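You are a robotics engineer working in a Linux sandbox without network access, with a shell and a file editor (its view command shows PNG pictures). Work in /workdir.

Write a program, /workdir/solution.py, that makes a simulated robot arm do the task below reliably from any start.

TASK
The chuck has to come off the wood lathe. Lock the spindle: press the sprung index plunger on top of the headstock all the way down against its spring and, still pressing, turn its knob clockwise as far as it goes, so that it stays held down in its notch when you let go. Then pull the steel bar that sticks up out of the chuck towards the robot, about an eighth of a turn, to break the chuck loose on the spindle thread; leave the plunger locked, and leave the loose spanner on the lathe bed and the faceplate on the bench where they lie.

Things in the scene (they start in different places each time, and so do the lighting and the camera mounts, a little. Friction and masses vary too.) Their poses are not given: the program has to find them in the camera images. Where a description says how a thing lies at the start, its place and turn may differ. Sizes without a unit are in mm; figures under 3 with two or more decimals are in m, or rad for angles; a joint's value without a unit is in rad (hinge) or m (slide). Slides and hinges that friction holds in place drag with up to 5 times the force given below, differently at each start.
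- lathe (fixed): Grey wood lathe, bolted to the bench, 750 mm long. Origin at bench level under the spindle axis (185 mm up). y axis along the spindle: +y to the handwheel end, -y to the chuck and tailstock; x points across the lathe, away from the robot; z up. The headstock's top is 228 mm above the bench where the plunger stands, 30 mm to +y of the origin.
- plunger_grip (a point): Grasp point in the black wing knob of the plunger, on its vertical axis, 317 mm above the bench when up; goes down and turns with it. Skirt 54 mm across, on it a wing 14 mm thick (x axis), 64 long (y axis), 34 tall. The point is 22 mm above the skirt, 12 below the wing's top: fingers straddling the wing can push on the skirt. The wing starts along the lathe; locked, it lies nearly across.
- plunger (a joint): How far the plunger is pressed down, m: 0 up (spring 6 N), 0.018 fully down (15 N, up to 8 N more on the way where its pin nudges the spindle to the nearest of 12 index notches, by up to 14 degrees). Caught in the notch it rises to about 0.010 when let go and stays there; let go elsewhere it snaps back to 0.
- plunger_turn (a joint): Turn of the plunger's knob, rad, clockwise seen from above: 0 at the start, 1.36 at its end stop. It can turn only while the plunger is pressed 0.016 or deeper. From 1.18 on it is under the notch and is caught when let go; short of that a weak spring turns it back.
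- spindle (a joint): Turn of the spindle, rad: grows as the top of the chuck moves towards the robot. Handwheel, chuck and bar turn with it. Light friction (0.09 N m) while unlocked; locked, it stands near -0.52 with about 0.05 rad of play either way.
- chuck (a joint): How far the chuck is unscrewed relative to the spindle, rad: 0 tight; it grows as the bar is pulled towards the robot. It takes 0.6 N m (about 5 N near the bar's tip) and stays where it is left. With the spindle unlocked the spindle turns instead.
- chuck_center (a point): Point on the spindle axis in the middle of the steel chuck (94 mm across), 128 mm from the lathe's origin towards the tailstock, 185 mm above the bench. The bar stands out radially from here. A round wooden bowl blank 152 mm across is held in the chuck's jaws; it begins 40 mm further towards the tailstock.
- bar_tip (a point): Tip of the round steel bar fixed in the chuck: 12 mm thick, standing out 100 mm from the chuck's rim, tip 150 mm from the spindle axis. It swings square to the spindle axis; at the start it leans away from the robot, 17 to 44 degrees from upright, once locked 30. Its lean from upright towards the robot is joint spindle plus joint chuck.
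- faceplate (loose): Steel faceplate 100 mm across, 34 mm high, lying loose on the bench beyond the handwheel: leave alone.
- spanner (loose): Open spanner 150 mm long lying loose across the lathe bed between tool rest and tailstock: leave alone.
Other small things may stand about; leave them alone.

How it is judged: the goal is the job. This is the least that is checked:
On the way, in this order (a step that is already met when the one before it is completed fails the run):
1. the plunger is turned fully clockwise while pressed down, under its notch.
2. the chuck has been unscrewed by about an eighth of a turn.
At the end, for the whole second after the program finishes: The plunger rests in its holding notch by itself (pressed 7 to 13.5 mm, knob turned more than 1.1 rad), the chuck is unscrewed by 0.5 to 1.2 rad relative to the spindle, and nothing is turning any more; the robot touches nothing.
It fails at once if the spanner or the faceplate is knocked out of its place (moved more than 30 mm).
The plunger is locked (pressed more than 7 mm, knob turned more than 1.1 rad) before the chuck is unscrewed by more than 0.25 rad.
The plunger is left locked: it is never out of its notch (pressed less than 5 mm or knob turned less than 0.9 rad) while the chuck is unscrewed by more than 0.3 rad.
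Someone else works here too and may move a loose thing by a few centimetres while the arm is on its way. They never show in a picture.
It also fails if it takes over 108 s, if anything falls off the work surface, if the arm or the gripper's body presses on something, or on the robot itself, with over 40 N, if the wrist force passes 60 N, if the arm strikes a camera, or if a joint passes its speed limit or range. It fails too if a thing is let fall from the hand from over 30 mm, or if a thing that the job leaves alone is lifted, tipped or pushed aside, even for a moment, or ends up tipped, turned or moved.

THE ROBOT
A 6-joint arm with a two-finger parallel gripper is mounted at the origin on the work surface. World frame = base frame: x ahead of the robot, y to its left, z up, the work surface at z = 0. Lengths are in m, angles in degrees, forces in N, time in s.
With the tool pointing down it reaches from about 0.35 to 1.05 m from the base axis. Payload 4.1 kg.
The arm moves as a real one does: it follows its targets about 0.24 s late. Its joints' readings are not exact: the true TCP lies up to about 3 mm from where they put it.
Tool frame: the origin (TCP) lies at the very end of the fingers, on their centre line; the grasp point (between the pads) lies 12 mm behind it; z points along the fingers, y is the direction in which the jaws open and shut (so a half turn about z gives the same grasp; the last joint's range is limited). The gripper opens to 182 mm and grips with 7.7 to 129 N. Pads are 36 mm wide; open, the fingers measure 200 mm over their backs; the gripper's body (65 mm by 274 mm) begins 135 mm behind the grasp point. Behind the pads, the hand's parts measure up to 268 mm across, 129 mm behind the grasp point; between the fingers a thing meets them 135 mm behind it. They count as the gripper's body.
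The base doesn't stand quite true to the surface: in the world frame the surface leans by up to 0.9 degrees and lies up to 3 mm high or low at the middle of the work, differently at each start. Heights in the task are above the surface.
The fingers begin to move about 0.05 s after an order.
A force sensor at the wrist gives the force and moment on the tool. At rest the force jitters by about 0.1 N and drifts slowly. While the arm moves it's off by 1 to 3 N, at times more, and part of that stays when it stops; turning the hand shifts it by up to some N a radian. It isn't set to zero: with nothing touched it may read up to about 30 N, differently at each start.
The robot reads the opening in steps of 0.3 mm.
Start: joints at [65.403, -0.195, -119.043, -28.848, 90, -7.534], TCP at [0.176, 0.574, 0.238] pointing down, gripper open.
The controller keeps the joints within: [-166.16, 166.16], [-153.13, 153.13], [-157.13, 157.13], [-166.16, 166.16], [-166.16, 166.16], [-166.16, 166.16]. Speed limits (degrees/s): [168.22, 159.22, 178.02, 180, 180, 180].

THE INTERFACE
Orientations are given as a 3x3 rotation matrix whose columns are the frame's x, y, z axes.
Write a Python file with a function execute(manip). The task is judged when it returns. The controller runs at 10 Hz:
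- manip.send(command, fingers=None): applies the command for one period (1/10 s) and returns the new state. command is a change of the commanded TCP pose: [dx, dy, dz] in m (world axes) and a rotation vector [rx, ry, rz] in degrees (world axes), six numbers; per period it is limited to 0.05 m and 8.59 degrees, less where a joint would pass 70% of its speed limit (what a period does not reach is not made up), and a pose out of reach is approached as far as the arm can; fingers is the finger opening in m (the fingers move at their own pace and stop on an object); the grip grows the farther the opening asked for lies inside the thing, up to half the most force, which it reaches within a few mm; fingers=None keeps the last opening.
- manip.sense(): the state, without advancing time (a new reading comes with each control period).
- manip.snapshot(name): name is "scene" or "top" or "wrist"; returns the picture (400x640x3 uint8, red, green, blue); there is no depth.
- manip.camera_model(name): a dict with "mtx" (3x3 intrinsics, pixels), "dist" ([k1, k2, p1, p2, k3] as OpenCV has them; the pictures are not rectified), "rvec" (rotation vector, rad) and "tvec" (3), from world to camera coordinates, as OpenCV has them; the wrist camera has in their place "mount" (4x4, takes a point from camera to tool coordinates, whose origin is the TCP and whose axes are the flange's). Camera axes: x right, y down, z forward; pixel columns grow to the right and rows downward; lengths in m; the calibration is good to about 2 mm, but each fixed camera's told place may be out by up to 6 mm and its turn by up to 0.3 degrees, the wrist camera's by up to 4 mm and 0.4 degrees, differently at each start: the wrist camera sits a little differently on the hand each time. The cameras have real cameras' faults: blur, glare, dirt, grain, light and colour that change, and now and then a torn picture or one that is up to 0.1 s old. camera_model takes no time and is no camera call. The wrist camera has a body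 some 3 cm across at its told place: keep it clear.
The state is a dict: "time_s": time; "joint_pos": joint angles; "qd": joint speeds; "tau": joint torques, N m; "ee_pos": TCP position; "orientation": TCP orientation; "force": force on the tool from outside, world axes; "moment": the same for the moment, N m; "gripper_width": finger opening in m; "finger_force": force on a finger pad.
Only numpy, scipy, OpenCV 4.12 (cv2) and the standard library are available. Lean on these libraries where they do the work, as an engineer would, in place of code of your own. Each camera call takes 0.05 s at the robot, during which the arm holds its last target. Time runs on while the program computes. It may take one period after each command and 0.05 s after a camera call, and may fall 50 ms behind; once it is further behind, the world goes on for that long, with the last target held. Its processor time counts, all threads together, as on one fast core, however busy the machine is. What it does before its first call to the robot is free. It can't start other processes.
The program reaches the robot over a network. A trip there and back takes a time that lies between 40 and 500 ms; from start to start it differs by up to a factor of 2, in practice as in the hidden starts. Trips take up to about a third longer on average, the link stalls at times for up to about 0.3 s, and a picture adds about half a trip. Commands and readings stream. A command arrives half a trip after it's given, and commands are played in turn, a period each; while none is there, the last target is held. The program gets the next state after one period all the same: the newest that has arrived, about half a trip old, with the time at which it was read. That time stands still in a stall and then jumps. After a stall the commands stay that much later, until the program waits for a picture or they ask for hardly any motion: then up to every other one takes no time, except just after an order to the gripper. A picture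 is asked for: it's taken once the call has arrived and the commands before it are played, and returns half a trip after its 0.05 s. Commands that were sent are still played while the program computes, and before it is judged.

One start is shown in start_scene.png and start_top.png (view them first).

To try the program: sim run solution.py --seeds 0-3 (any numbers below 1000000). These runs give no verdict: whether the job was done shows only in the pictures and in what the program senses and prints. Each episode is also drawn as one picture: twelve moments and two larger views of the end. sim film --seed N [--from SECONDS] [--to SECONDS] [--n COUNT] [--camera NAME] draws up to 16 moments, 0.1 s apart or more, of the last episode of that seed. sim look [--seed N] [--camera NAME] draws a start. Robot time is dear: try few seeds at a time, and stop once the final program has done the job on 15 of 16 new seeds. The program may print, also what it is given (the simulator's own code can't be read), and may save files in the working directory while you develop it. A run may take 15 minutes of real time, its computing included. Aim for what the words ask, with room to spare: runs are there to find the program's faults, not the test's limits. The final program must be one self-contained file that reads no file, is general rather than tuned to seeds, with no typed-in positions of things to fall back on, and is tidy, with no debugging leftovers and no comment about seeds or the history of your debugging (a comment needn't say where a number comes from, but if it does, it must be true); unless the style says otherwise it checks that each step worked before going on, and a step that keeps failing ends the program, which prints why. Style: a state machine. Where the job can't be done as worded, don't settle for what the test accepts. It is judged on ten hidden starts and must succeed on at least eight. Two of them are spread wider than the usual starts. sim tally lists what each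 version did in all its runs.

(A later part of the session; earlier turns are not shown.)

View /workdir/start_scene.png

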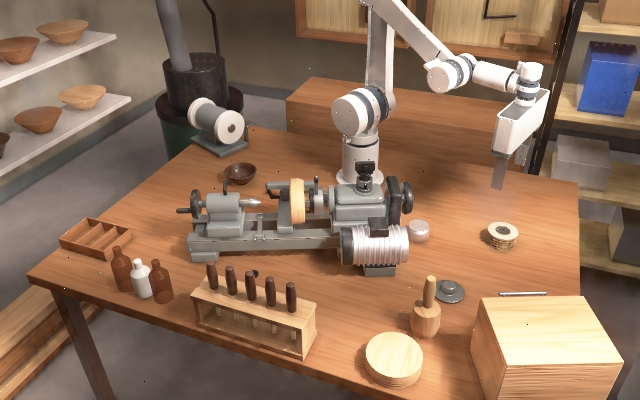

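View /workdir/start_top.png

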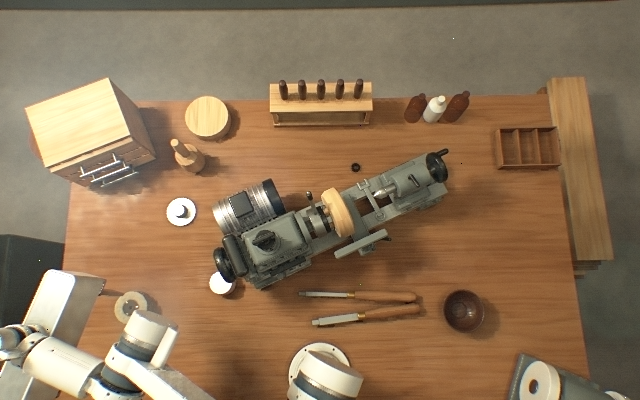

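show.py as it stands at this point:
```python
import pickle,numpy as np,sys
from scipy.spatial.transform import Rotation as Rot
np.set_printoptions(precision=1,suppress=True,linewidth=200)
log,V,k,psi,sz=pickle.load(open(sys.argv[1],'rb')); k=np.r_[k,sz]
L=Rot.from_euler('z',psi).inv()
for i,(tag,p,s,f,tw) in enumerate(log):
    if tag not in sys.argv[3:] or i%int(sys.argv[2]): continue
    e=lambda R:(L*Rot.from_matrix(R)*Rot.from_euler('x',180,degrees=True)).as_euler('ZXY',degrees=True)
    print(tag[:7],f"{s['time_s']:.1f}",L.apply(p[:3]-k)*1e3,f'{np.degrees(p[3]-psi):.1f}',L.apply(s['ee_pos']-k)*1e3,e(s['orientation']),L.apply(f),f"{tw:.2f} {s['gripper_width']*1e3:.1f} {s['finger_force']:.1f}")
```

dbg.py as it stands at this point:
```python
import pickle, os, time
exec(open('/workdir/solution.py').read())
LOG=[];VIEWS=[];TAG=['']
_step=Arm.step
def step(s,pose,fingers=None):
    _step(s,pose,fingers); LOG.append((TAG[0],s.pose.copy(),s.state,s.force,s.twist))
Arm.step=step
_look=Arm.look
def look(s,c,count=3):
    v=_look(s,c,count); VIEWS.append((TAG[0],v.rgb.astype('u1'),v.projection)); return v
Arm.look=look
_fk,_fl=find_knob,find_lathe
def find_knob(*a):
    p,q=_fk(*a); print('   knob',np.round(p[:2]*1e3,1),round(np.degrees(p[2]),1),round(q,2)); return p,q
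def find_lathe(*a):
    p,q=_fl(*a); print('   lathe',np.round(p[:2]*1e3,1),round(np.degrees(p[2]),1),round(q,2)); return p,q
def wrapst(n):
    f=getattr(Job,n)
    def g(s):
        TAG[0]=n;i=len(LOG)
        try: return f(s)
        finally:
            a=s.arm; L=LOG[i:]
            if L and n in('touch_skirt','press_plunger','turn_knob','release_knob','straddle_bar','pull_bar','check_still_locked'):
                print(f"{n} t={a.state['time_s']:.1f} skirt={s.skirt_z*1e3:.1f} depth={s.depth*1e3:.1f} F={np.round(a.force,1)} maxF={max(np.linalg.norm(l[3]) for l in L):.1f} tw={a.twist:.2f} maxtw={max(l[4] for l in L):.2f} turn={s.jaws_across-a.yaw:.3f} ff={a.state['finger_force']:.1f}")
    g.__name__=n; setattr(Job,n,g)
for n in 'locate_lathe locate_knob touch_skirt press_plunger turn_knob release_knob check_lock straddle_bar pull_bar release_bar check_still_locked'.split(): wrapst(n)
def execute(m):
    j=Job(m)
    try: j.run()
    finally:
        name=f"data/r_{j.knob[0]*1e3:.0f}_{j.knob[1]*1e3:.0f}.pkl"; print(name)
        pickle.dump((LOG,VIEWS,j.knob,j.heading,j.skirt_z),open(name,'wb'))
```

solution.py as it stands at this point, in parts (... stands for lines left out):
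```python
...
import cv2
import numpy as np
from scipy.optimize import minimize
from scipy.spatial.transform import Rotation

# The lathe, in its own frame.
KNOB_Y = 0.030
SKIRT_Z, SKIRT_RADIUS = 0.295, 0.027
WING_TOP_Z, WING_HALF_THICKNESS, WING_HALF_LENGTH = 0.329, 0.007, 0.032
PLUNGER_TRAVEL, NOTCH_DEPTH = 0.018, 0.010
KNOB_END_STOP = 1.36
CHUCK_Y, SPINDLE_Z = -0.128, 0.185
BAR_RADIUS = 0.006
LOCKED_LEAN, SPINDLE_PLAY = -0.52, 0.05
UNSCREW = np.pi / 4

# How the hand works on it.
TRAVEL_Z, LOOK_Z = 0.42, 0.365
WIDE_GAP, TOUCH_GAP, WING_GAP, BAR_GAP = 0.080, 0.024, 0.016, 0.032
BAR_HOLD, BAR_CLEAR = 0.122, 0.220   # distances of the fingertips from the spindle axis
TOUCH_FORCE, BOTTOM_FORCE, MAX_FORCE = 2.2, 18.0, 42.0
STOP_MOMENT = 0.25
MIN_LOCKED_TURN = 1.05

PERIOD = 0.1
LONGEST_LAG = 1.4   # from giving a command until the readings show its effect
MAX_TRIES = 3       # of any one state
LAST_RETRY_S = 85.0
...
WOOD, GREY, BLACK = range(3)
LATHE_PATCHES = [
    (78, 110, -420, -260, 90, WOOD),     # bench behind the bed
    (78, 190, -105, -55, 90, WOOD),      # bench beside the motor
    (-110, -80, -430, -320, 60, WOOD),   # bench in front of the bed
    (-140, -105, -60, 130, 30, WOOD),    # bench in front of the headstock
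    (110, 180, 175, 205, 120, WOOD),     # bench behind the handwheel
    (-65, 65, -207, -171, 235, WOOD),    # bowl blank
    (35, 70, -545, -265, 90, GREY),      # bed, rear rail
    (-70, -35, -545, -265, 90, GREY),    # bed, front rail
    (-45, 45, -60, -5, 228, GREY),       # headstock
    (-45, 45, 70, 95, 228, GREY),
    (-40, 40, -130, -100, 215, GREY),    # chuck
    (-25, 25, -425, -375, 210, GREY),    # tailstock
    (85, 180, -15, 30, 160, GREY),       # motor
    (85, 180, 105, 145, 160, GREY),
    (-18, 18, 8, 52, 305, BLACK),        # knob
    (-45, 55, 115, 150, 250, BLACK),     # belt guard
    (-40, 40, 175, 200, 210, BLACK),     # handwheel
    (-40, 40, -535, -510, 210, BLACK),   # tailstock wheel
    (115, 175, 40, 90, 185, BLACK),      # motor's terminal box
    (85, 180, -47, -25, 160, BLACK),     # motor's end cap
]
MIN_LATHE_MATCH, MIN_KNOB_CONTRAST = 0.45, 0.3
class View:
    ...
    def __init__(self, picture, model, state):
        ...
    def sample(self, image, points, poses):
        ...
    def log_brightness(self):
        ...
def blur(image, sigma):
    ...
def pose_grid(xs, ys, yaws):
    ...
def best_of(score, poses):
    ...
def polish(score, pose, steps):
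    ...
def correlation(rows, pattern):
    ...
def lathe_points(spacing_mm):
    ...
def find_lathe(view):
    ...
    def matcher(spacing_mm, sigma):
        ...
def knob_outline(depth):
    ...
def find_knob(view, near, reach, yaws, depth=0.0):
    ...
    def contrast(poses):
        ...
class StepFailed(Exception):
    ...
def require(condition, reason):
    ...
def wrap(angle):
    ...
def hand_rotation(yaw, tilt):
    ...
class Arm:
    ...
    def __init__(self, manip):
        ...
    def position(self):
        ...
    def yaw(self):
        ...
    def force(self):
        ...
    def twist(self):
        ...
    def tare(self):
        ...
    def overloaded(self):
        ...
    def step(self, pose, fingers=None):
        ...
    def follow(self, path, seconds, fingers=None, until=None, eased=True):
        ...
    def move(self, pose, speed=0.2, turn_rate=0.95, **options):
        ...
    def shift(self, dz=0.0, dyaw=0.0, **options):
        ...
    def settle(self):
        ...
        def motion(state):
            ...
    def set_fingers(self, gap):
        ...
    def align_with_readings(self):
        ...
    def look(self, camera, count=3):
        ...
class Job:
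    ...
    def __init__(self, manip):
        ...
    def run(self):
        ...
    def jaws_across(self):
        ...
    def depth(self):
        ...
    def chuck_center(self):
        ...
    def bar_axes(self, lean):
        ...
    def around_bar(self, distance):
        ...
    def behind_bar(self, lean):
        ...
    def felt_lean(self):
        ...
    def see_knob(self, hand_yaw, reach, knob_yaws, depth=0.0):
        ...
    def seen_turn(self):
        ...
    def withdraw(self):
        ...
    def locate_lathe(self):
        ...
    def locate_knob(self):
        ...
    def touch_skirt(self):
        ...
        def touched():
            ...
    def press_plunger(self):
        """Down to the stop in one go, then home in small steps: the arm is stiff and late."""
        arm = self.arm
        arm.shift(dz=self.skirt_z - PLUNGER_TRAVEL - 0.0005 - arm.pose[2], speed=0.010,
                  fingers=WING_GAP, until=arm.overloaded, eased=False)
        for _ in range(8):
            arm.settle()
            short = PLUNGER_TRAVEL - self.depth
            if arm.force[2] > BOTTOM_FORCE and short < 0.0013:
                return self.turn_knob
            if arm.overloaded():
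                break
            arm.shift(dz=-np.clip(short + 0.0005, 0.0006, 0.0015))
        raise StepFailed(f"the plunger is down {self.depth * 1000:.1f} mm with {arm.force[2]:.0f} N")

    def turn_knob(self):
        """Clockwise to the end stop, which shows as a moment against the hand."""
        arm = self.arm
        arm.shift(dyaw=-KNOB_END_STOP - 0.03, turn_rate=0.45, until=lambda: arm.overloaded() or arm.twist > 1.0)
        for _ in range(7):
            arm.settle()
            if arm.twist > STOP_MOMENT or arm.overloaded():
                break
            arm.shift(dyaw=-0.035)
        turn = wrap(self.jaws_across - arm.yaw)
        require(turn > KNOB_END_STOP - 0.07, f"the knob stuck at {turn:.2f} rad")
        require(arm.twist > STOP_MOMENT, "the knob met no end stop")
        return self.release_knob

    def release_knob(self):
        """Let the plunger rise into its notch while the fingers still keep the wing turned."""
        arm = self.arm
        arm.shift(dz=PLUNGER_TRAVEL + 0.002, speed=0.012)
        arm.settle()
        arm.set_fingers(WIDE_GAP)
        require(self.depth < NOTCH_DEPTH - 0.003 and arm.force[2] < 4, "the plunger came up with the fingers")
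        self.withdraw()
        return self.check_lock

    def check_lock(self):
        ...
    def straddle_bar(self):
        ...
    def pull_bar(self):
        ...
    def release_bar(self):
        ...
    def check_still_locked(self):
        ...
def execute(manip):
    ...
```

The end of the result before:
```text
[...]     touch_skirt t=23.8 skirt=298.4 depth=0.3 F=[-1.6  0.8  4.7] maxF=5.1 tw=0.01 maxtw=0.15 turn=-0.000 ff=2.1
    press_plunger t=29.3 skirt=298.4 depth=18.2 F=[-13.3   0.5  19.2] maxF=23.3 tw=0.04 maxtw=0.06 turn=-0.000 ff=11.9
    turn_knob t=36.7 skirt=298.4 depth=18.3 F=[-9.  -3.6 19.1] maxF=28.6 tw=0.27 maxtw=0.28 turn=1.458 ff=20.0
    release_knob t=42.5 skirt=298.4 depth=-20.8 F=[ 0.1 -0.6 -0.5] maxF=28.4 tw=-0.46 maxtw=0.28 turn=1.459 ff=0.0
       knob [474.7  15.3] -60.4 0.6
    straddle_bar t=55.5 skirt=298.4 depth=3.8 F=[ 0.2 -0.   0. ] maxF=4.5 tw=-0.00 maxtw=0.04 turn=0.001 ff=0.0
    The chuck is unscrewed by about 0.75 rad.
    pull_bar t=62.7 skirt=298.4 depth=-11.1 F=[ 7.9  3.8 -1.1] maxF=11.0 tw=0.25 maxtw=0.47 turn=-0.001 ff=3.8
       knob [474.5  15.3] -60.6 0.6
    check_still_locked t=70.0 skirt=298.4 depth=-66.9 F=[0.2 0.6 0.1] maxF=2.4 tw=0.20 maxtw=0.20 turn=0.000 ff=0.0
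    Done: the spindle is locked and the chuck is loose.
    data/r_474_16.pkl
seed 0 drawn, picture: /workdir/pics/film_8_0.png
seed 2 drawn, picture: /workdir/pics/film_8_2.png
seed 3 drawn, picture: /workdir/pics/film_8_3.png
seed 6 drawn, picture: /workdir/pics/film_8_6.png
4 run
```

```bash
cd /workdir; python3 show.py data/r_527_125.pkl 3 press_plunger turn_knob release_knob; echo; python3 show.py data/r_474_16.pkl 3 press_plunger turn_knob release_knob;  python3 show.py data/r_560_72.pkl 3 press_plunger turn_knob
```

```text
press_p 22.9 [ 0.   0.  -7.1] 90.0 [ 0.4 -0.  -1.4] [90.  -0.1 -0.1] [-0.5  0.2  4.9] -0.00 24.1 2.4
press_p 23.2 [ 0.   0.  -9.9] 90.0 [ 0.5 -0.  -3.4] [90.  -0.1 -0.1] [2.1 0.2 5.8] -0.01 23.1 2.7
press_p 23.5 [  0.    0.  -12.8] 90.0 [ 1.  -0.1 -5.5] [90.  -0.2 -0.1] [ 1.8 -0.1  8.8] -0.04 16.0 4.8
press_p 23.8 [  0.    0.  -15.6] 90.0 [ 1.6 -0.1 -7.3] [90.  -0.3 -0.1] [-0.6  0.8 12. ] -0.01 16.0 6.1
press_p 24.1 [  0.    0.  -18.5] 90.0 [  1.5  -0.1 -10.4] [90.  -0.3 -0.1] [ 0.4  0.5 11.4] -0.02 16.0 5.8
press_p 24.4 [  0.    0.  -18.5] 90.0 [  1.6  -0.1 -13. ] [90.  -0.3 -0.1] [-0.4  0.9 12.9] -0.02 16.0 6.4
press_p 24.7 [  0.    0.  -18.5] 90.0 [  1.5  -0.1 -15.6] [90.  -0.3 -0.1] [ 1.   0.4 11.1] -0.03 16.0 6.0
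press_p 25.0 [  0.    0.  -18.5] 90.0 [  1.6  -0.1 -16.4] [90.  -0.3 -0.1] [ 0.2  0.6 11.7] -0.02 16.0 6.0
press_p 25.3 [  0.    0.  -18.5] 90.0 [  1.6  -0.1 -16.4] [90.  -0.3 -0.1] [ 0.4  0.7 11.9] -0.02 16.0 6.0
press_p 25.6 [  0.   0. -20.] 90.0 [  1.6  -0.1 -16.4] [90.  -0.3 -0.1] [ 0.2  0.6 12. ] -0.02 16.0 6.0
press_p 25.9 [  0.   0. -20.] 90.0 [  1.6  -0.1 -16.4] [90.  -0.3 -0.1] [ 0.2  0.6 12. ] -0.02 16.0 6.0
press_p 26.2 [  0.   0. -20.] 90.0 [  1.7  -0.1 -17.5] [90.  -0.3 -0.1] [ 0.6  0.9 12.7] -0.02 16.0 6.4
press_p 26.5 [  0.   0. -20.] 90.0 [  1.7  -0.1 -17.8] [90.  -0.3 -0.1] [-0.   0.9 12.8] -0.02 16.0 6.4
press_p 26.8 [  0.   0. -20.] 90.0 [  1.7  -0.1 -17.8] [90.  -0.3 -0.1] [ 0.   0.9 12.8] -0.02 16.0 6.5
press_p 27.1 [  0.    0.  -20.7] 90.0 [  1.7  -0.1 -17.8] [90.  -0.3 -0.1] [-0.   0.9 12.7] -0.02 16.0 6.5
press_p 27.4 [  0.    0.  -20.7] 90.0 [  1.7  -0.1 -17.8] [90.  -0.3 -0.1] [-0.2  0.8 12.7] -0.02 16.0 6.5
press_p 27.7 [  0.    0.  -20.7] 90.0 [  1.7  -0.1 -18.1] [90.  -0.3 -0.1] [-0.4  0.4 12.7] -0.02 16.0 6.5
press_p 28.0 [  0.    0.  -20.7] 90.0 [  1.7  -0.1 -18.2] [90.  -0.3 -0.1] [ 0.1  0.5 12.8] -0.02 16.0 6.5
press_p 28.3 [  0.    0.  -21.3] 90.0 [  1.7  -0.1 -18.2] [90.  -0.3 -0.1] [ 0.1  0.4 12.9] -0.02 16.0 6.5
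press_p 28.6 [  0.    0.  -21.3] 90.0 [  1.7  -0.1 -18.2] [90.  -0.3 -0.1] [ 0.1  0.5 12.8] -0.02 16.0 6.5
press_p 28.9 [  0.    0.  -21.3] 90.0 [  1.9  -0.1 -18.4] [90.  -0.3 -0.1] [-2.9  1.3 16. ] -0.01 16.0 8.1
press_p 29.2 [  0.    0.  -21.3] 90.0 [  2.   -0.1 -18.4] [90.  -0.3 -0.1] [-4.6  1.5 17.1] -0.01 16.0 8.7
press_p 29.5 [  0.    0.  -21.3] 90.0 [  2.   -0.  -18.4] [90.  -0.3 -0.1] [-4.6  1.5 17.1] -0.02 16.0 8.7
press_p 29.8 [  0.    0.  -21.9] 90.0 [  2.   -0.1 -18.4] [90.  -0.3 -0.1] [-4.7  1.5 17.2] -0.01 16.0 8.7
press_p 30.1 [  0.    0.  -21.9] 90.0 [  2.   -0.  -18.4] [90.  -0.3 -0.1] [-4.6  1.5 17.1] -0.02 16.0 8.7
press_p 30.4 [  0.    0.  -21.9] 90.0 [  2.2  -0.  -18.5] [90.  -0.4 -0.1] [-8.3  1.9 25.4] -0.02 16.0 12.9
press_p 30.7 [  0.    0.  -21.9] 90.0 [  2.2  -0.1 -18.5] [90.  -0.4 -0.1] [-8.6  1.9 26. ] -0.02 16.0 13.1
press_p 31.0 [  0.    0.  -21.9] 90.0 [  2.2  -0.  -18.5] [90.  -0.4 -0.1] [-8.7  1.9 26. ] -0.01 16.0 13.2
turn_kn 31.3 [  0.    0.  -21.9] 87.9 [  2.2  -0.  -18.5] [90.  -0.4 -0.1] [-8.6  2.  26.1] -0.01 16.0 13.2
turn_kn 31.6 [  0.    0.  -21.9] 82.2 [  2.2  -0.1 -18.5] [89.9 -0.4 -0.1] [-8.6  1.9 26.1] 0.00 16.0 13.2
turn_kn 31.9 [  0.    0.  -21.9] 73.8 [  2.2  -0.1 -18.5] [88.2 -0.4 -0.1] [-8.6  1.7 25.9] 0.03 16.0 13.1
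turn_kn 32.2 [  0.    0.  -21.9] 63.4 [  2.2  -0.1 -18.5] [82.8 -0.4 -0.1] [-8.9  1.5 26.3] 0.03 16.0 13.1
turn_kn 32.5 [  0.    0.  -21.9] 52.1 [  2.2  -0.1 -18.5] [75.5 -0.4 -0.2] [-8.8 -0.1 26.1] 0.04 16.0 13.2
turn_kn 32.8 [  0.    0.  -21.9] 40.6 [  2.2  -0.1 -18.5] [65.3 -0.3 -0.2] [-8.6 -0.5 26.9] 0.04 16.0 13.2
turn_kn 33.1 [  0.    0.  -21.9] 29.9 [  2.3  -0.2 -18.5] [53.5 -0.3 -0.3] [-10.2  -2.2  26. ] 0.05 16.0 12.7
turn_kn 33.4 [  0.    0.  -21.9] 20.7 [  2.4  -0.2 -18.5] [42.4 -0.3 -0.4] [-11.8  -3.9  30.8] 0.06 16.0 15.3
turn_kn 33.7 [  0.    0.  -21.9] 14.0 [  2.4  -0.3 -18.5] [31.3 -0.2 -0.4] [-12.3  -3.8  31.4] 0.07 16.0 15.7
turn_kn 34.0 [  0.    0.  -21.9] 10.6 [  2.4  -0.3 -18.5] [22.4 -0.1 -0.4] [-13.4  -5.4  32.1] 0.08 16.0 16.0
turn_kn 34.3 [  0.    0.  -21.9] 10.4 [  2.4  -0.3 -18.5] [15.3 -0.1 -0.4] [-13.9  -6.   32.8] 0.09 16.0 16.4
turn_kn 34.6 [  0.    0.  -21.9] 10.4 [  2.4  -0.3 -18.5] [11.5 -0.1 -0.5] [-14.2  -6.5  33.1] 0.13 16.0 16.6
turn_kn 34.9 [  0.    0.  -21.9] 10.4 [  2.4  -0.3 -18.5] [10.4 -0.1 -0.5] [-12.9  -7.2  32.3] 0.30 16.0 18.0
turn_kn 35.2 [  0.    0.  -21.9] 10.4 [  2.4  -0.3 -18.5] [10.4 -0.1 -0.5] [-12.9  -7.5  32.2] 0.32 16.0 18.2
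release 35.5 [  0.    0.  -21.1] 10.4 [  2.4  -0.3 -18.5] [10.4 -0.1 -0.5] [-13.1  -7.4  32.1] 0.32 16.0 18.2
release 35.8 [  0.    0.  -17.7] 10.4 [  2.4  -0.3 -18.5] [10.4 -0.1 -0.5] [-13.   -7.3  32.2] 0.32 16.0 18.2
release 36.1 [  0.    0.  -12.8] 10.4 [  2.4  -0.3 -18.5] [10.4 -0.1 -0.5] [-13.   -7.4  32.1] 0.31 16.0 18.2
release 36.4 [ 0.   0.  -7.6] 10.4 [  2.4  -0.3 -18.5] [10.4 -0.1 -0.5] [-13.1  -7.4  32.2] 0.32 16.0 18.2
release 36.7 [ 0.   0.  -3.5] 10.4 [  0.5  -0.1 -18.2] [10.4  0.  -0.1] [ 4.4 -3.7 13.9] 0.10 16.0 7.6
release 37.0 [ 0.   0.  -1.9] 10.4 [ -0.   -0.1 -14.4] [10.4  0.1  0. ] [ 6.3 -3.6 11.6] 0.07 16.0 6.1
release 37.3 [ 0.   0.  -1.9] 10.4 [ -0.2  -0.1 -10.4] [10.4  0.1  0.1] [ 6.4 -2.3  9.8] 0.07 16.0 4.8
release 37.6 [ 0.   0.  -1.9] 10.4 [-1.2  0.  -9.8] [10.4  0.1  0.2] [ 4.4 -1.8  3. ] 0.08 16.0 2.1
release 37.9 [ 0.   0.  -1.9] 10.4 [-1.4  0.  -9.8] [10.4  0.1  0.3] [ 5.8 -2.2  2.4] 0.08 16.0 3.0
release 38.2 [ 0.   0.  -1.9] 10.4 [-1.4  0.  -9.8] [10.4  0.1  0.3] [ 5.9 -2.2  2.4] 0.08 16.0 3.0
release 38.5 [ 0.   0.  -1.9] 10.4 [-1.4  0.  -9.8] [10.4  0.1  0.3] [ 5.9 -2.2  2.3] 0.08 16.0 3.0
release 38.8 [ 0.   0.  -1.9] 10.4 [-1.6  0.1 -6.7] [10.3  0.1  0.3] [-0.1  0.   0. ] 0.02 65.6 0.0
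release 39.1 [ 0.   0.  -1.9] 10.4 [-0.1  0.9 -2.4] [10.4  0.1 -0.1] [0.2 0.  0.5] 0.01 79.9 0.0
release 39.4 [ 0.   0.  -1.9] 10.4 [ 0.   1.1 -1.9] [10.4  0.1 -0.1] [0.3 0.1 0.2] 0.02 79.9 0.0
release 39.7 [ 0.   0.  -1.9] 10.4 [ 0.   1.  -1.8] [10.4  0.1 -0.1] [0.2 0.2 0.5] 0.03 79.9 0.0
release 40.0 [ 0.   0.  11.3] 10.4 [ 0.   1.1 -1.8] [10.4  0.1 -0.1] [0.1 0.3 0.2] 0.02 79.9 0.0
release 40.3 [ 0.   0.  39.3] 10.4 [ 0.1  1.  -1.5] [10.4  0.1 -0.1] [0.4 0.1 0.5] 0.02 79.9 0.0
release 40.6 [ 0.   0.  64.3] 10.4 [-0.2  1.1  9.5] [10.4  0.1 -0. ] [-0.8 -0.1 -0.4] 0.02 79.9 0.0
release 40.9 [ 0.   0.  70.6] 10.4 [ 0.3  0.5 34.9] [10.4 -0.  -0.1] [-0.2  0.3  0.3] 0.02 79.9 0.0

press_p 24.0 [ 0.   0.  -7.7] 90.0 [ 0.2 -0.  -1.4] [90.  -0.1 -0.1] [-2.2  1.2  4.7] 0.02 24.1 2.4
press_p 24.3 [  0.    0.  -10.7] 90.0 [ 0.2  0.2 -3.6] [90.  -0.1 -0.1] [-2.6 -0.1  6.1] 0.02 24.1 2.9
press_p 24.6 [  0.    0.  -13.6] 90.0 [ 0.   0.2 -5.7] [90.  -0.  -0.1] [-5.2  0.3  7.2] 0.04 16.3 3.5
press_p 24.9 [  0.    0.  -16.5] 90.0 [ 0.2  0.2 -8.4] [90.  -0.1 -0.1] [-6.5  0.7  9.6] 0.04 16.0 5.0
press_p 25.2 [  0.    0.  -18.5] 90.0 [  0.2   0.2 -11.3] [90.  -0.1 -0.1] [-7.2  1.4 11.3] 0.04 16.0 5.9
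press_p 25.5 [  0.    0.  -18.5] 90.0 [  0.3   0.1 -14.2] [90.  -0.1 -0.1] [-7.9  1.3 12.1] 0.05 16.0 6.8
press_p 25.8 [  0.    0.  -18.5] 90.0 [  0.3   0.1 -16.8] [90.  -0.1 -0.1] [-7.9  1.3 12.6] 0.05 16.0 7.0
press_p 26.1 [  0.    0.  -18.5] 90.0 [  0.3   0.1 -17.5] [90.  -0.1 -0.1] [-8.5  1.5 13.1] 0.04 16.0 7.4
press_p 26.4 [  0.    0.  -18.5] 90.0 [  0.3   0.1 -17.6] [90.  -0.1 -0.1] [-8.4  1.6 13.1] 0.04 16.0 7.4
press_p 26.7 [  0.    0.  -19.4] 90.0 [  0.3   0.1 -17.6] [90.  -0.1 -0.1] [-8.3  1.5 13. ] 0.04 16.0 7.4
press_p 27.0 [  0.    0.  -19.4] 90.0 [  0.3   0.1 -17.6] [90.  -0.1 -0.1] [-8.5  1.5 12.9] 0.04 16.0 7.4
press_p 27.3 [  0.    0.  -19.4] 90.0 [  0.5   0.1 -17.5] [90.  -0.1 -0.1] [-9.9  1.9 13.7] 0.05 16.0 8.4
press_p 27.6 [  0.    0.  -19.4] 90.0 [  0.4   0.1 -18.1] [90.  -0.1 -0.1] [-8.7  1.6 13.6] 0.05 16.0 7.6
press_p 27.9 [  0.    0.  -19.4] 90.0 [  0.4   0.1 -18.1] [90.  -0.1 -0.1] [-8.7  1.7 13.6] 0.04 16.0 7.6
press_p 28.2 [  0.   0. -20.] 90.0 [  0.4   0.1 -18.1] [90.  -0.1 -0.1] [-8.8  1.6 13.6] 0.04 16.0 7.6
press_p 28.5 [  0.   0. -20.] 90.0 [  0.4   0.1 -18.1] [90.  -0.1 -0.1] [-8.6  1.7 13.6] 0.04 16.0 7.6
press_p 28.8 [  0.   0. -20.] 90.0 [  0.8   0.  -18.2] [90.  -0.2 -0.1] [-12.6   2.5  19.2] 0.05 16.3 11.8
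press_p 29.1 [  0.   0. -20.] 90.0 [  0.8  -0.  -18.2] [90.  -0.2 -0.1] [-12.8   2.5  19. ] 0.04 16.3 11.8
turn_kn 29.4 [  0.   0. -20.] 89.8 [  0.8  -0.  -18.2] [90.  -0.2 -0.1] [-12.9   2.5  19.1] 0.04 16.3 11.9
turn_kn 29.7 [  0.   0. -20.] 86.4 [  0.8  -0.  -18.2] [90.  -0.2 -0.1] [-13.    2.4  19.1] 0.04 16.3 11.9
turn_kn 30.0 [  0.   0. -20.] 79.7 [  0.8  -0.  -18.2] [90.  -0.2 -0.1] [-12.8   2.6  19.3] 0.04 16.3 11.9
turn_kn 30.3 [  0.   0. -20.] 70.5 [  0.8  -0.  -18.2] [88.3 -0.2 -0.1] [-12.8   2.5  19.4] 0.03 16.3 12.0
turn_kn 30.6 [  0.   0. -20.] 59.7 [  0.8  -0.  -18.2] [83.  -0.2 -0.1] [-13.1   2.6  18.6] 0.02 16.3 11.9
turn_kn 30.8 [  0.   0. -20.] 48.3 [  0.8  -0.  -18.2] [76.5 -0.1 -0.1] [-11.8   2.1  18.1] -0.01 16.3 11.2
turn_kn 31.2 [  0.   0. -20.] 36.9 [  0.8  -0.  -18.2] [65.6 -0.1 -0.1] [-11.5   1.   17.7] -0.07 16.3 9.8
turn_kn 31.5 [  0.   0. -20.] 26.6 [  1.   -0.1 -18.2] [53.6 -0.2 -0.2] [-14.2   1.6  24.2] -0.14 16.3 12.1
turn_kn 31.8 [  0.   0. -20.] 18.2 [  1.   -0.1 -18.2] [42.8 -0.1 -0.2] [-14.1   2.   24.1] -0.21 16.0 11.8
turn_kn 32.1 [  0.   0. -20.] 12.5 [  1.   -0.1 -18.2] [31.9 -0.1 -0.2] [-12.6   3.2  23.9] -0.26 16.0 11.4
turn_kn 32.4 [  0.   0. -20.] 10.4 [  1.   -0.  -18.3] [22.  -0.  -0.2] [-12.1   3.7  22.3] -0.32 16.0 10.7
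turn_kn 32.7 [  0.   0. -20.] 10.4 [  1.   -0.  -18.3] [15.2  0.  -0.2] [-11.2   4.3  20.2] -0.35 16.0 10.0
turn_kn 33.0 [  0.   0. -20.] 10.4 [  1.   -0.1 -18.3] [11.3  0.  -0.2] [-10.9   2.5  19.3] -0.25 16.0 9.6
turn_kn 33.3 [  0.   0. -20.] 10.4 [  1.   -0.1 -18.3] [10.4  0.  -0.2] [-9.4  0.5 17. ] -0.25 16.0 8.3
turn_kn 33.6 [  0.   0. -20.] 10.4 [  1.   -0.1 -18.3] [10.4  0.  -0.2] [-8.8  0.1 16.2] -0.27 16.0 8.0
turn_kn 33.9 [  0.   0. -20.] 8.4 [  1.   -0.1 -18.3] [10.4  0.  -0.2] [-8.8  0.1 16.2] -0.27 16.0 8.0
turn_kn 34.2 [  0.   0. -20.] 8.4 [  1.   -0.1 -18.3] [10.4  0.  -0.2] [-8.7  0.1 16.4] -0.27 16.0 8.0
turn_kn 34.5 [  0.   0. -20.] 8.4 [  1.2  -0.2 -18.3] [ 9.3 -0.  -0.3] [-8.6 -0.5 19.3] -0.22 16.0 10.0
turn_kn 34.8 [  0.   0. -20.] 8.4 [  1.2  -0.2 -18.3] [ 8.5 -0.  -0.3] [-9.1 -1.1 18.9] -0.04 16.0 12.0
turn_kn 35.1 [  0.   0. -20.] 8.4 [  1.2  -0.2 -18.3] [ 8.4 -0.  -0.3] [-8.9 -1.2 18.8] -0.04 16.0 12.3
turn_kn 35.4 [  0.   0. -20.] 6.3 [  1.2  -0.2 -18.3] [ 8.4 -0.  -0.3] [-9.1 -1.3 18.8] -0.03 16.0 12.3
turn_kn 35.7 [  0.   0. -20.] 6.3 [  1.2  -0.2 -18.3] [ 8.4 -0.  -0.3] [-9.  -1.3 18.8] -0.03 16.0 12.3
turn_kn 36.0 [  0.   0. -20.] 6.3 [  1.2  -0.2 -18.3] [ 7.3 -0.  -0.3] [-9.  -2.1 18.6] 0.19 16.0 16.4
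turn_kn 36.3 [  0.   0. -20.] 6.3 [  1.2  -0.2 -18.3] [ 6.5 -0.  -0.3] [-9.4 -2.4 19. ] 0.28 16.0 19.6
turn_kn 36.6 [  0.   0. -20.] 6.3 [  1.2  -0.2 -18.3] [ 6.4 -0.  -0.3] [-9.4 -2.2 19. ] 0.27 16.0 20.0
release 36.9 [  0.    0.  -19.3] 6.3 [  1.2  -0.2 -18.3] [ 6.4 -0.  -0.3] [-9.5 -2.2 19. ] 0.27 16.0 20.0
release 37.2 [  0.    0.  -15.9] 6.3 [  1.2  -0.2 -18.3] [ 6.4 -0.  -0.3] [-9.5 -2.2 19.2] 0.26 16.0 20.0
release 37.5 [  0.    0.  -10.9] 6.3 [  1.2  -0.2 -18.3] [ 6.4 -0.  -0.3] [-9.4 -2.3 19.1] 0.28 16.0 20.0
release 37.8 [ 0.   0.  -5.8] 6.3 [  1.2  -0.2 -18.3] [ 6.4 -0.  -0.3] [-9.4 -2.2 19. ] 0.27 16.0 20.0
release 38.1 [ 0.   0.  -1.7] 6.3 [  0.1   0.2 -18.3] [ 6.4  0.1 -0. ] [ 1.2 -1.1 12.8] -0.04 16.3 11.5
release 38.4 [ 0.  0. -0.] 6.3 [ -0.1   0.3 -14.1] [6.4 0.1 0. ] [ 2.5 -1.7 11.2] -0.07 16.3 11.0
release 38.7 [ 0.  0. -0.] 6.3 [ -0.9   0.5 -10.3] [6.4 0.2 0.2] [ 7.3 -3.8 -1.1] -0.09 16.3 10.6
release 39.0 [ 0.  0. -0.] 6.3 [ -2.4   0.8 -10. ] [6.4 0.3 0.5] [ 12.  -11.5 -16.9] -0.09 16.3 10.9
release 39.3 [ 0.  0. -0.] 6.3 [ -2.7   0.8 -10. ] [6.4 0.3 0.5] [ 13.  -11.9 -19.3] -0.07 16.3 10.8
release 39.6 [ 0.  0. -0.] 6.3 [-2.7  0.8 -9.9] [6.4 0.3 0.5] [ 11.7 -11.6 -18. ] -0.09 16.3 10.4
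release 39.9 [ 0.  0. -0.] 6.3 [-2.7  0.8 -9.9] [6.4 0.3 0.5] [ 12.  -12.1 -18.6] -0.08 16.3 10.5
release 40.2 [ 0.  0. -0.] 6.3 [-2.4  1.  -9.5] [6.3 0.3 0.5] [ 0.6 -1.   0.2] -0.46 20.4 0.4
release 40.5 [ 0.  0. -0.] 6.3 [-0.6  0.4 -2.7] [6.3 0.2 0. ] [ 0.4 -0.6  0.6] -0.46 77.9 0.0
release 40.8 [ 0.  0. -0.] 6.3 [ 0.1  0.9 -0.3] [ 6.4  0.1 -0.1] [ 0.2 -0.1 -0.3] -0.46 79.9 0.0
release 41.1 [ 0.  0. -0.] 6.3 [0.2 1.1 0.1] [ 6.4  0.1 -0.1] [ 0.3 -0.2 -0.4] -0.47 79.9 0.0
release 41.4 [ 0.  0. -0.] 6.3 [0.2 1.1 0.2] [ 6.4  0.1 -0.1] [ 0.3 -0.3 -0.3] -0.47 79.9 0.0
release 41.7 [ 0.   0.  14.4] 6.3 [0.2 1.1 0.2] [ 6.4  0.1 -0.1] [ 0.3 -0.3 -0.3] -0.47 79.9 0.0
release 42.0 [ 0.   0.  43.1] 6.3 [0.2 1.1 0.2] [ 6.4  0.1 -0.1] [ 0.2 -0.2 -0.3] -0.47 79.9 0.0
release 42.2 [ 0.   0.  64.7] 6.3 [-0.3  0.7  4. ] [ 6.4  0.  -0. ] [ 0.3  0.2 -0.5] -0.47 79.9 0.0
press_p 22.1 [ 0.   0.  -5.6] 90.0 [ 0.2  0.2 -0.7] [90.  -0.1 -0.1] [-2.3  0.1  4.6] 0.02 24.1 2.2
press_p 22.4 [ 0.   0.  -8.6] 90.0 [ 0.2  0.2 -3. ] [90.  -0.  -0.1] [-2.2  0.8  5.7] 0.01 24.1 2.8
press_p 22.7 [  0.    0.  -11.6] 90.0 [ 0.   0.1 -5.5] [90.  -0.  -0.1] [-4.5 -0.1  6.8] 0.06 16.0 3.5
press_p 23.0 [  0.    0.  -14.5] 90.0 [ 0.1  0.2 -8.2] [90.  -0.  -0.1] [-5.5 -0.1  8.4] 0.06 16.0 4.5
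press_p 23.3 [  0.    0.  -17.5] 90.0 [  0.1   0.2 -11. ] [90.  -0.1 -0.1] [-6.3 -0.   9.6] 0.07 16.0 5.4
press_p 23.6 [  0.    0.  -18.5] 90.0 [  0.3   0.3 -13.8] [90.  -0.1 -0.1] [-6.9  0.6 10.8] 0.03 16.0 6.7
press_p 23.9 [  0.    0.  -18.5] 90.0 [  0.2   0.4 -16.7] [90.  -0.1 -0.2] [-7.1 -0.7 12.1] 0.04 16.0 7.5
press_p 24.1 [  0.    0.  -18.5] 90.0 [  0.2   0.4 -17.3] [90.  -0.1 -0.2] [-7.4 -0.6 12.3] 0.04 16.0 7.7
press_p 24.5 [  0.    0.  -18.5] 90.0 [  0.3   0.4 -17.6] [90.  -0.1 -0.2] [-7.5 -0.8 12.7] 0.04 16.0 8.0
press_p 24.8 [  0.    0.  -19.4] 90.0 [  0.3   0.5 -17.6] [90.  -0.1 -0.2] [-7.5 -0.7 12.6] 0.04 16.0 8.0
press_p 25.1 [  0.    0.  -19.4] 90.0 [  0.3   0.5 -17.6] [90.  -0.1 -0.2] [-7.5 -0.8 12.7] 0.03 16.0 8.0
press_p 25.4 [  0.    0.  -19.4] 90.0 [  0.3   0.5 -18. ] [90.  -0.1 -0.2] [-7.3 -0.6 12.9] 0.04 16.0 7.1
press_p 25.7 [  0.    0.  -19.4] 90.0 [  0.3   0.5 -18. ] [90.  -0.1 -0.2] [-7.5 -1.  13.1] 0.04 16.0 7.4
press_p 26.0 [  0.    0.  -19.4] 90.0 [  0.3   0.5 -18. ] [90.  -0.1 -0.2] [-7.6 -0.9 13.1] 0.03 16.0 7.4
press_p 26.3 [  0.   0. -20.] 90.0 [  0.3   0.5 -18. ] [90.  -0.1 -0.2] [-7.5 -1.  13. ] 0.03 16.0 7.4
press_p 26.6 [  0.   0. -20.] 90.0 [  0.5   0.5 -18.2] [90.  -0.1 -0.2] [-9.8 -2.2 17. ] 0.04 16.0 10.5
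press_p 26.9 [  0.   0. -20.] 90.0 [  0.7   0.6 -18.2] [90.  -0.2 -0.2] [-11.1  -2.7  17.5] 0.04 16.3 11.2
press_p 27.2 [  0.   0. -20.] 90.0 [  0.7   0.6 -18.2] [90.  -0.2 -0.2] [-11.2  -2.8  17.5] 0.04 16.3 11.2
press_p 27.5 [  0.    0.  -20.6] 90.0 [  0.7   0.6 -18.2] [90.  -0.2 -0.2] [-11.1  -2.7  17.5] 0.04 16.3 11.2
press_p 27.8 [  0.    0.  -20.6] 90.0 [  0.7   0.6 -18.2] [90.  -0.2 -0.2] [-11.1  -2.9  17.4] 0.04 16.3 11.2
press_p 28.1 [  0.    0.  -20.6] 90.0 [  0.9   0.7 -18.2] [90.  -0.2 -0.2] [-13.6  -3.5  24.9] 0.04 16.3 15.5
press_p 28.4 [  0.    0.  -20.6] 90.0 [  0.9   0.7 -18.2] [90.  -0.2 -0.2] [-13.9  -3.9  25. ] 0.05 16.3 15.5
press_p 28.7 [  0.    0.  -20.6] 90.0 [  0.9   0.7 -18.2] [90.  -0.2 -0.2] [-14.   -4.   25.1] 0.05 16.3 15.5
turn_kn 29.0 [  0.    0.  -20.6] 89.0 [  0.9   0.7 -18.2] [90.  -0.2 -0.2] [-14.   -3.9  25.1] 0.05 16.3 15.5
turn_kn 29.3 [  0.    0.  -20.6] 84.5 [  0.9   0.7 -18.2] [90.  -0.2 -0.2] [-13.9  -4.   25.2] 0.04 16.3 15.5
turn_kn 29.6 [  0.    0.  -20.6] 76.8 [  0.9   0.7 -18.2] [89.2 -0.2 -0.2] [-14.5  -3.7  24.7] 0.05 16.3 15.6
turn_kn 29.9 [  0.    0.  -20.6] 67.0 [  0.9   0.7 -18.2] [85.5 -0.2 -0.2] [-14.2  -3.5  24.7] 0.05 16.3 15.6
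turn_kn 30.1 [  0.    0.  -20.6] 55.9 [  0.9   0.7 -18.2] [80.2 -0.2 -0.2] [-14.7  -3.9  25.4] 0.05 16.3 15.6
turn_kn 30.5 [  0.    0.  -20.6] 44.4 [  0.9   0.7 -18.2] [69.6 -0.1 -0.3] [-14.2  -3.1  24.6] 0.07 16.3 14.6
turn_kn 30.8 [  0.    0.  -20.6] 33.3 [  0.9   0.7 -18.2] [59.5 -0.1 -0.3] [-14.   -2.4  24.6] 0.08 16.3 13.6
turn_kn 31.1 [  0.    0.  -20.6] 23.5 [  0.9   0.8 -18.3] [48.4 -0.  -0.3] [-13.4  -1.3  23.5] 0.10 16.3 12.7
turn_kn 31.4 [  0.    0.  -20.6] 15.9 [  0.9   0.8 -18.3] [37.2  0.  -0.3] [-13.2  -0.7  21.6] 0.11 16.0 11.8
turn_kn 31.7 [  0.    0.  -20.6] 11.3 [  1.    1.  -18.3] [27.2  0.1 -0.4] [-12.6  -0.6  23.6] 0.12 16.0 11.8
turn_kn 32.0 [  0.    0.  -20.6] 10.4 [  1.    1.  -18.3] [18.9  0.2 -0.3] [-11.8  -0.9  23.4] 0.15 16.0 11.4
turn_kn 32.3 [  0.    0.  -20.6] 10.4 [  1.    1.  -18.3] [13.   0.2 -0.3] [-10.6  -1.9  22.3] 0.24 16.0 11.2
turn_kn 32.6 [  0.    0.  -20.6] 10.4 [  1.1   0.8 -18.3] [10.6  0.2 -0.3] [-5.5 -5.8 17.6] 0.18 16.0 8.7
turn_kn 32.9 [  0.    0.  -20.6] 10.4 [  1.1   0.8 -18.3] [10.3  0.2 -0.3] [-5.  -6.  17.3] 0.20 16.0 8.5
turn_kn 33.2 [  0.    0.  -20.6] 10.4 [  1.1   0.8 -18.3] [10.3  0.2 -0.3] [-4.9 -5.9 17.4] 0.18 16.0 8.5
turn_kn 33.5 [  0.    0.  -20.6] 8.4 [  1.1   0.8 -18.3] [10.3  0.2 -0.3] [-4.9 -5.9 17.4] 0.17 16.0 8.5
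turn_kn 33.8 [  0.    0.  -20.6] 8.4 [  1.1   0.8 -18.3] [10.2  0.2 -0.3] [-4.4 -6.  17.2] 0.18 16.0 8.4
turn_kn 34.1 [  0.    0.  -20.6] 8.4 [  1.1   0.8 -18.3] [ 8.6  0.2 -0.3] [-1.7 -6.5 14.7] 0.29 16.0 8.4
turn_kn 34.4 [  0.    0.  -20.6] 8.4 [  1.1   0.8 -18.3] [ 8.4  0.2 -0.3] [-1.2 -6.5 14.4] 0.33 16.0 8.6
turn_kn 34.7 [  0.    0.  -20.6] 8.4 [  1.1   0.8 -18.3] [ 8.3  0.2 -0.3] [-1.3 -6.4 14.5] 0.33 16.0 8.6
```

```bash
cd /workdir; python3 - <<'E'
s=open('solution.py').read()
def rep(a,b):
    global s
    assert s.count(a)==1,(a,s.count(a)); s=s.replace(a,b)
def between(a,b,new):
    global s
    i=s.index(a);j=s.index(b,i); s=s[:i]+new+s[j:]
rep("PLUNGER_TRAVEL, NOTCH_DEPTH = 0.018, 0.010","PLUNGER_TRAVEL, NOTCH_DEPTH, SPRING_FORCE = 0.018, 0.010, 15.0")
rep("WIDE_GAP, TOUCH_GAP, WING_GAP, BAR_GAP = 0.080, 0.024, 0.016, 0.032","WIDE_GAP, TOUCH_GAP, WING_GAP, SLACK_GAP, BAR_GAP = 0.080, 0.024, 0.016, 0.0185, 0.032")
rep("TOUCH_FORCE, BOTTOM_FORCE, MAX_FORCE = 2.2, 18.0, 42.0\nSTOP_MOMENT = 0.25","TOUCH_FORCE, STOP_FORCE_RISE, FIRM_FORCE, MAX_FORCE = 2.2, 2.5, 23.0, 42.0\nSTOP_MOMENT, MAX_MOMENT = 0.18, 1.5")
between("        for _ in range(8):","            if arm.overloaded():\n                break\n            arm.shift(dz","""        before = SPRING_FORCE
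        for _ in range(8):
            arm.settle()
            short, push = PLUNGER_TRAVEL - self.depth, arm.force[2]
            if (push > before + STOP_FORCE_RISE and short < 0.001) or (push > FIRM_FORCE and short < 0.0025):
                return self.turn_knob
            before = push
""")
between('        """Clockwise to the end stop','        return self.release_knob','''        """Clockwise to the end stop. It shows as a rise of the moment, whose zero drifts as the hand turns."""
        arm = self.arm
        jammed = arm.shift(dyaw=-(KNOB_END_STOP - 0.04), turn_rate=0.45,
                           until=lambda: arm.overloaded() or arm.twist > MAX_MOMENT)
        require(not jammed, "the knob jammed on the way")
        arm.settle()
        free = arm.twist
        for step in (0.11, 0.035, 0.035, 0.035, 0.035):
            arm.shift(dyaw=-step, turn_rate=0.25)
            arm.settle()
            if arm.twist > free + STOP_MOMENT or arm.overloaded():
                break
        turn = wrap(self.jaws_across - arm.yaw)
        require(turn > KNOB_END_STOP, f"the knob stuck at {turn:.2f} rad")
        require(arm.twist > free + STOP_MOMENT, "the knob met no end stop")
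''')
rep("arm.shift(dz=PLUNGER_TRAVEL + 0.002, speed=0.012)","arm.shift(dz=self.skirt_z - arm.pose[2], speed=0.012, fingers=SLACK_GAP)")
rep("require(self.depth < NOTCH_DEPTH - 0.003 and arm.force[2] < 4,","require(arm.state[\"finger_force\"] < 1.0 and arm.force[2] < 4,")
open('solution.py','w').write(s)
E
sed -n '/def release_knob/,/def check_lock/p' solution.py
```

```text
    def release_knob(self):
        """Let the plunger rise into its notch while the fingers still keep the wing turned."""
        arm = self.arm
        arm.shift(dz=self.skirt_z - arm.pose[2], speed=0.012, fingers=SLACK_GAP)
        arm.settle()
        arm.set_fingers(WIDE_GAP)
        require(arm.state["finger_force"] < 1.0 and arm.force[2] < 4, "the plunger came up with the fingers")
        self.withdraw()
        return self.check_lock

    def check_lock(self):
```

```bash
cd /workdir; python3 - <<'E'
s=open('solution.py').read()
a='''        arm.set_fingers(WIDE_GAP)
        require(arm.state["finger_force"] < 1.0 and arm.force[2] < 4, "the plunger'''
assert a in s
s=s.replace(a,'''        require(arm.force[2] < 4, "the plunger''')
open('solution.py','w').write(s)
s=open('dbg.py').read()
s=s.replace("    try: j.run()","    try: j.run(); j.arm.look('scene',1)")
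open('dbg.py','w').write(s)
E
sim run dbg.py --seeds 10-15 | grep -v drawn
```

```text
seed 10: ran (62.4 s, 0.2 s of it while the program computed)
  peaks (forces smoothed over 0.04 s; joint_speed as a share of its limit): {'wrist_N': 23.08, 'joint_speed': 0.47}
  printed:
       lathe [568.9  -5.9] -8.4 0.78
       knob [581.9  32.9] -7.8 0.76
       knob [575.2  28.5] -7.6 0.68
    touch_skirt t=21.4 skirt=295.9 depth=0.1 F=[-2.3  0.9  4.4] maxF=5.1 tw=0.02 maxtw=0.05 turn=-0.000 ff=2.2
    press_plunger t=25.3 skirt=295.9 depth=17.9 F=[-11.8   1.9  18.7] maxF=22.6 tw=0.04 maxtw=0.06 turn=-0.000 ff=11.2
    turn_knob t=31.4 skirt=295.9 depth=18.0 F=[-9.5 -3.5 18.6] maxF=23.4 tw=0.09 maxtw=0.09 turn=1.429 ff=16.0
    release_knob t=35.5 skirt=295.9 depth=-36.0 F=[ 0.7  0.7 -0. ] maxF=21.2 tw=-0.56 maxtw=0.09 turn=1.430 ff=0.0
       knob [574.9  28.9] -77.3 0.72
    straddle_bar t=47.1 skirt=295.9 depth=4.6 F=[0.1 0.3 0.1] maxF=5.7 tw=0.01 maxtw=0.09 turn=0.001 ff=0.0
    The chuck is unscrewed by about 0.76 rad.
    pull_bar t=54.2 skirt=295.9 depth=-10.8 F=[ 6.6 -1.3  3.9] maxF=8.3 tw=-0.10 maxtw=0.29 turn=0.000 ff=3.9
       knob [574.9  28.9] -77.3 0.74
    check_still_locked t=60.4 skirt=295.9 depth=-68.7 F=[-0.1  0.2 -0.2] maxF=1.8 tw=-0.08 maxtw=-0.06 turn=0.000 ff=0.0
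    Done: the spindle is locked and the chuck is loose.
    data/r_579_31.pkl
seed 11: ran (70.99 s, 0.17 s of it while the program computed)
  peaks (forces smoothed over 0.04 s; joint_speed as a share of its limit): {'wrist_N': 32.57, 'joint_speed': 0.48}
  printed:
       lathe [433.2 144.9] 6.0 0.6
       knob [434.5 188.6] 7.0 0.69
       knob [439.6 181.6] 6.6 0.58
    touch_skirt t=24.5 skirt=291.7 depth=0.1 F=[-1.1 -0.6  4.5] maxF=4.7 tw=-0.02 maxtw=0.01 turn=-0.000 ff=2.1
    press_plunger t=30.1 skirt=291.7 depth=18.2 F=[-5.8 -2.9 20. ] maxF=37.7 tw=0.01 maxtw=0.01 turn=-0.000 ff=10.0
    turn_knob t=36.4 skirt=291.7 depth=18.0 F=[ -6.5 -10.3  18.2] maxF=25.8 tw=0.63 maxtw=0.63 turn=1.429 ff=16.5
    release_knob t=40.8 skirt=291.7 depth=-28.5 F=[-0.6 -0.1 -0.3] maxF=27.2 tw=0.02 maxtw=0.63 turn=1.430 ff=0.0
       knob [439.8 182. ] -62.3 0.6
    straddle_bar t=53.5 skirt=291.7 depth=4.4 F=[-0.2 -0.1  0.1] maxF=4.9 tw=0.01 maxtw=0.11 turn=0.001 ff=0.0
    The chuck is unscrewed by about 0.75 rad.
    pull_bar t=61.0 skirt=291.7 depth=-11.1 F=[ 7.2  3.6 -0.1] maxF=10.7 tw=0.03 maxtw=0.32 turn=-0.000 ff=3.9
       knob [439.8 181.9] -62.1 0.6
    check_still_locked t=68.7 skirt=291.7 depth=-73.0 F=[-0.6 -0.1  0.3] maxF=2.7 tw=-0.01 maxtw=-0.00 turn=-0.000 ff=0.0
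    Done: the spindle is locked and the chuck is loose.
    data/r_437_185.pkl
seed 12: ran (65.21 s, 0.3 s of it while the program computed)
  peaks (forces smoothed over 0.04 s; joint_speed as a share of its limit): {'wrist_N': 35.71, 'joint_speed': 0.46}
  printed:
       lathe [574.6 130.5] -18.6 0.75
       knob [588.6 162.9] -18.9 0.88
       knob [587.8 164.4] -18.8 0.85
    touch_skirt t=21.4 skirt=296.4 depth=0.1 F=[-0.9 -0.9  4.3] maxF=4.5 tw=-0.03 maxtw=0.03 turn=0.000 ff=2.1
    press_plunger t=28.2 skirt=296.4 depth=18.3 F=[-3.9 -3.9 17.9] maxF=19.1 tw=-0.03 maxtw=0.02 turn=0.000 ff=9.0
    turn_knob t=34.4 skirt=296.4 depth=18.3 F=[ -7.4 -10.3  28.2] maxF=35.6 tw=0.99 maxtw=1.05 turn=1.429 ff=18.9
    release_knob t=38.3 skirt=296.4 depth=-36.9 F=[-0.3  0.  -0.6] maxF=31.1 tw=0.44 maxtw=1.00 turn=1.429 ff=0.0
       knob [587.9 164.2] -88.1 0.83
    straddle_bar t=50.3 skirt=296.4 depth=3.9 F=[0.2 0.2 0.2] maxF=2.1 tw=0.00 maxtw=0.28 turn=0.001 ff=0.0
    The chuck is unscrewed by about 0.75 rad.
    pull_bar t=57.3 skirt=296.4 depth=-10.8 F=[ 8.7 -2.9 -5.1] maxF=11.0 tw=-0.27 maxtw=0.09 turn=0.000 ff=3.8
       knob [587.9 164.2] -87.9 0.84
    check_still_locked t=63.2 skirt=296.4 depth=-68.7 F=[ 0.2 -0.3 -0.1] maxF=2.3 tw=-0.26 maxtw=-0.25 turn=-0.000 ff=0.0
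    Done: the spindle is locked and the chuck is loose.
    data/r_588_164.pkl
seed 13: ran (61.75 s, 0.22 s of it while the program computed)
  peaks (forces smoothed over 0.04 s; joint_speed as a share of its limit): {'wrist_N': 26.4, 'joint_speed': 0.47}
  printed:
       lathe [585.4 112.3] 3.6 0.76
       knob [581.6 146.4] 3.7 0.88
       knob [587.1 146.8] 3.6 0.83
    touch_skirt t=21.1 skirt=294.9 depth=0.1 F=[-2.2  0.3  4.3] maxF=4.9 tw=0.02 maxtw=0.20 turn=-0.000 ff=2.2
    press_plunger t=25.1 skirt=294.9 depth=17.8 F=[-10.9  -0.2  18.1] maxF=21.4 tw=0.03 maxtw=0.05 turn=-0.000 ff=9.0
    turn_knob t=31.0 skirt=294.9 depth=18.0 F=[-4.  -4.1 13. ] maxF=26.2 tw=-0.08 maxtw=0.04 turn=1.430 ff=9.7
    release_knob t=35.3 skirt=294.9 depth=-43.1 F=[ 0.3 -0.1 -0. ] maxF=14.4 tw=-0.47 maxtw=-0.08 turn=1.429 ff=0.0
       knob [586.9 147.4] -66.1 0.84
    straddle_bar t=46.9 skirt=294.9 depth=4.6 F=[0.1 0.1 0.2] maxF=4.3 tw=0.01 maxtw=0.05 turn=0.001 ff=0.0
    The chuck is unscrewed by about 0.77 rad.
    pull_bar t=53.8 skirt=294.9 depth=-9.9 F=[6.2 0.6 6.6] maxF=9.1 tw=0.00 maxtw=0.30 turn=0.000 ff=4.0
       knob [586.9 146.8] -66.1 0.83
    check_still_locked t=59.8 skirt=294.9 depth=-69.6 F=[-0.8 -0.3  0.1] maxF=2.1 tw=-0.01 maxtw=0.00 turn=0.000 ff=0.0
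    Done: the spindle is locked and the chuck is loose.
    data/r_584_147.pkl
seed 14: ran (64.09 s, 0.41 s of it while the program computed)
  peaks (forces smoothed over 0.04 s; joint_speed as a share of its limit): {'wrist_N': 24.73, 'joint_speed': 0.48}
  printed:
       lathe [448.4 103.3] 24.6 0.75
       knob [438.5 136.9] 24.2 0.81
       knob [440.9 133.9] 24.0 0.73
    touch_skirt t=20.7 skirt=294.8 depth=0.3 F=[-0.  -0.1  2.6] maxF=2.6 tw=-0.01 maxtw=0.09 turn=-0.000 ff=1.4
    press_plunger t=26.3 skirt=294.8 depth=18.4 F=[-5.1 -3.7 17.7] maxF=19.1 tw=0.04 maxtw=0.04 turn=-0.000 ff=9.1
    turn_knob t=32.2 skirt=294.8 depth=18.3 F=[ -1.6 -10.2  17.2] maxF=25.0 tw=0.53 maxtw=0.54 turn=1.429 ff=15.7
    release_knob t=36.9 skirt=294.8 depth=-45.3 F=[-0.5 -0.7  0.2] maxF=23.8 tw=-0.11 maxtw=0.53 turn=1.429 ff=0.0
       knob [441.6 134.2] -45.3 0.66
    straddle_bar t=48.5 skirt=294.8 depth=4.1 F=[ 0.1 -0.2  0. ] maxF=1.9 tw=-0.00 maxtw=0.06 turn=0.001 ff=0.0
    The chuck is unscrewed by about 0.76 rad.
    pull_bar t=55.6 skirt=294.8 depth=-10.4 F=[ 6.3  6.6 -2.7] maxF=11.6 tw=0.04 maxtw=0.44 turn=-0.001 ff=3.8
       knob [441.2 133.7] -45.2 0.67
    check_still_locked t=62.1 skirt=294.8 depth=-70.3 F=[-0.1 -0.4 -0.1] maxF=2.2 tw=-0.02 maxtw=-0.00 turn=-0.000 ff=0.0
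    Done: the spindle is locked and the chuck is loose.
    data/r_440_135.pkl
seed 15: ran (64.8 s, 0.36 s of it while the program computed)
  peaks (forces smoothed over 0.04 s; joint_speed as a share of its limit): {'wrist_N': 25.52, 'joint_speed': 0.48}
  printed:
       lathe [497.6  91. ] 3.6 0.72
       knob [504.4 124.9] 3.2 0.84
       knob [496.4 122.4] 3.8 0.8
    touch_skirt t=22.7 skirt=294.3 depth=0.1 F=[-2.4  0.5  4.4] maxF=5.0 tw=0.01 maxtw=0.02 turn=-0.000 ff=2.2
    press_plunger t=26.5 skirt=294.3 depth=18.0 F=[-10.9   0.6  17.9] maxF=21.0 tw=0.03 maxtw=0.06 turn=-0.000 ff=11.3
    turn_knob t=32.6 skirt=294.3 depth=17.9 F=[-5.7 -3.7 13.1] maxF=25.9 tw=0.26 maxtw=0.27 turn=1.430 ff=9.6
    release_knob t=37.1 skirt=294.3 depth=-33.6 F=[0.  0.4 0.2] maxF=15.9 tw=-0.08 maxtw=0.26 turn=1.429 ff=0.0
       knob [496.5 122.3] -66.0 0.65
    straddle_bar t=49.4 skirt=294.3 depth=4.3 F=[-0.1 -0.  -0.1] maxF=2.2 tw=0.01 maxtw=0.04 turn=0.001 ff=0.0
    The chuck is unscrewed by about 0.75 rad.
    pull_bar t=56.2 skirt=294.3 depth=-10.8 F=[ 8.3  2.2 -1.8] maxF=10.5 tw=0.06 maxtw=0.33 turn=-0.000 ff=3.8
       knob [496.5 121.9] -65.9 0.68
    check_still_locked t=62.7 skirt=294.3 depth=-70.6 F=[ 0.  -0.  -0.1] maxF=2.3 tw=0.04 maxtw=0.04 turn=-0.000 ff=0.0
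    Done: the spindle is locked and the chuck is loose.
    data/r_500_124.pkl
6 run
```

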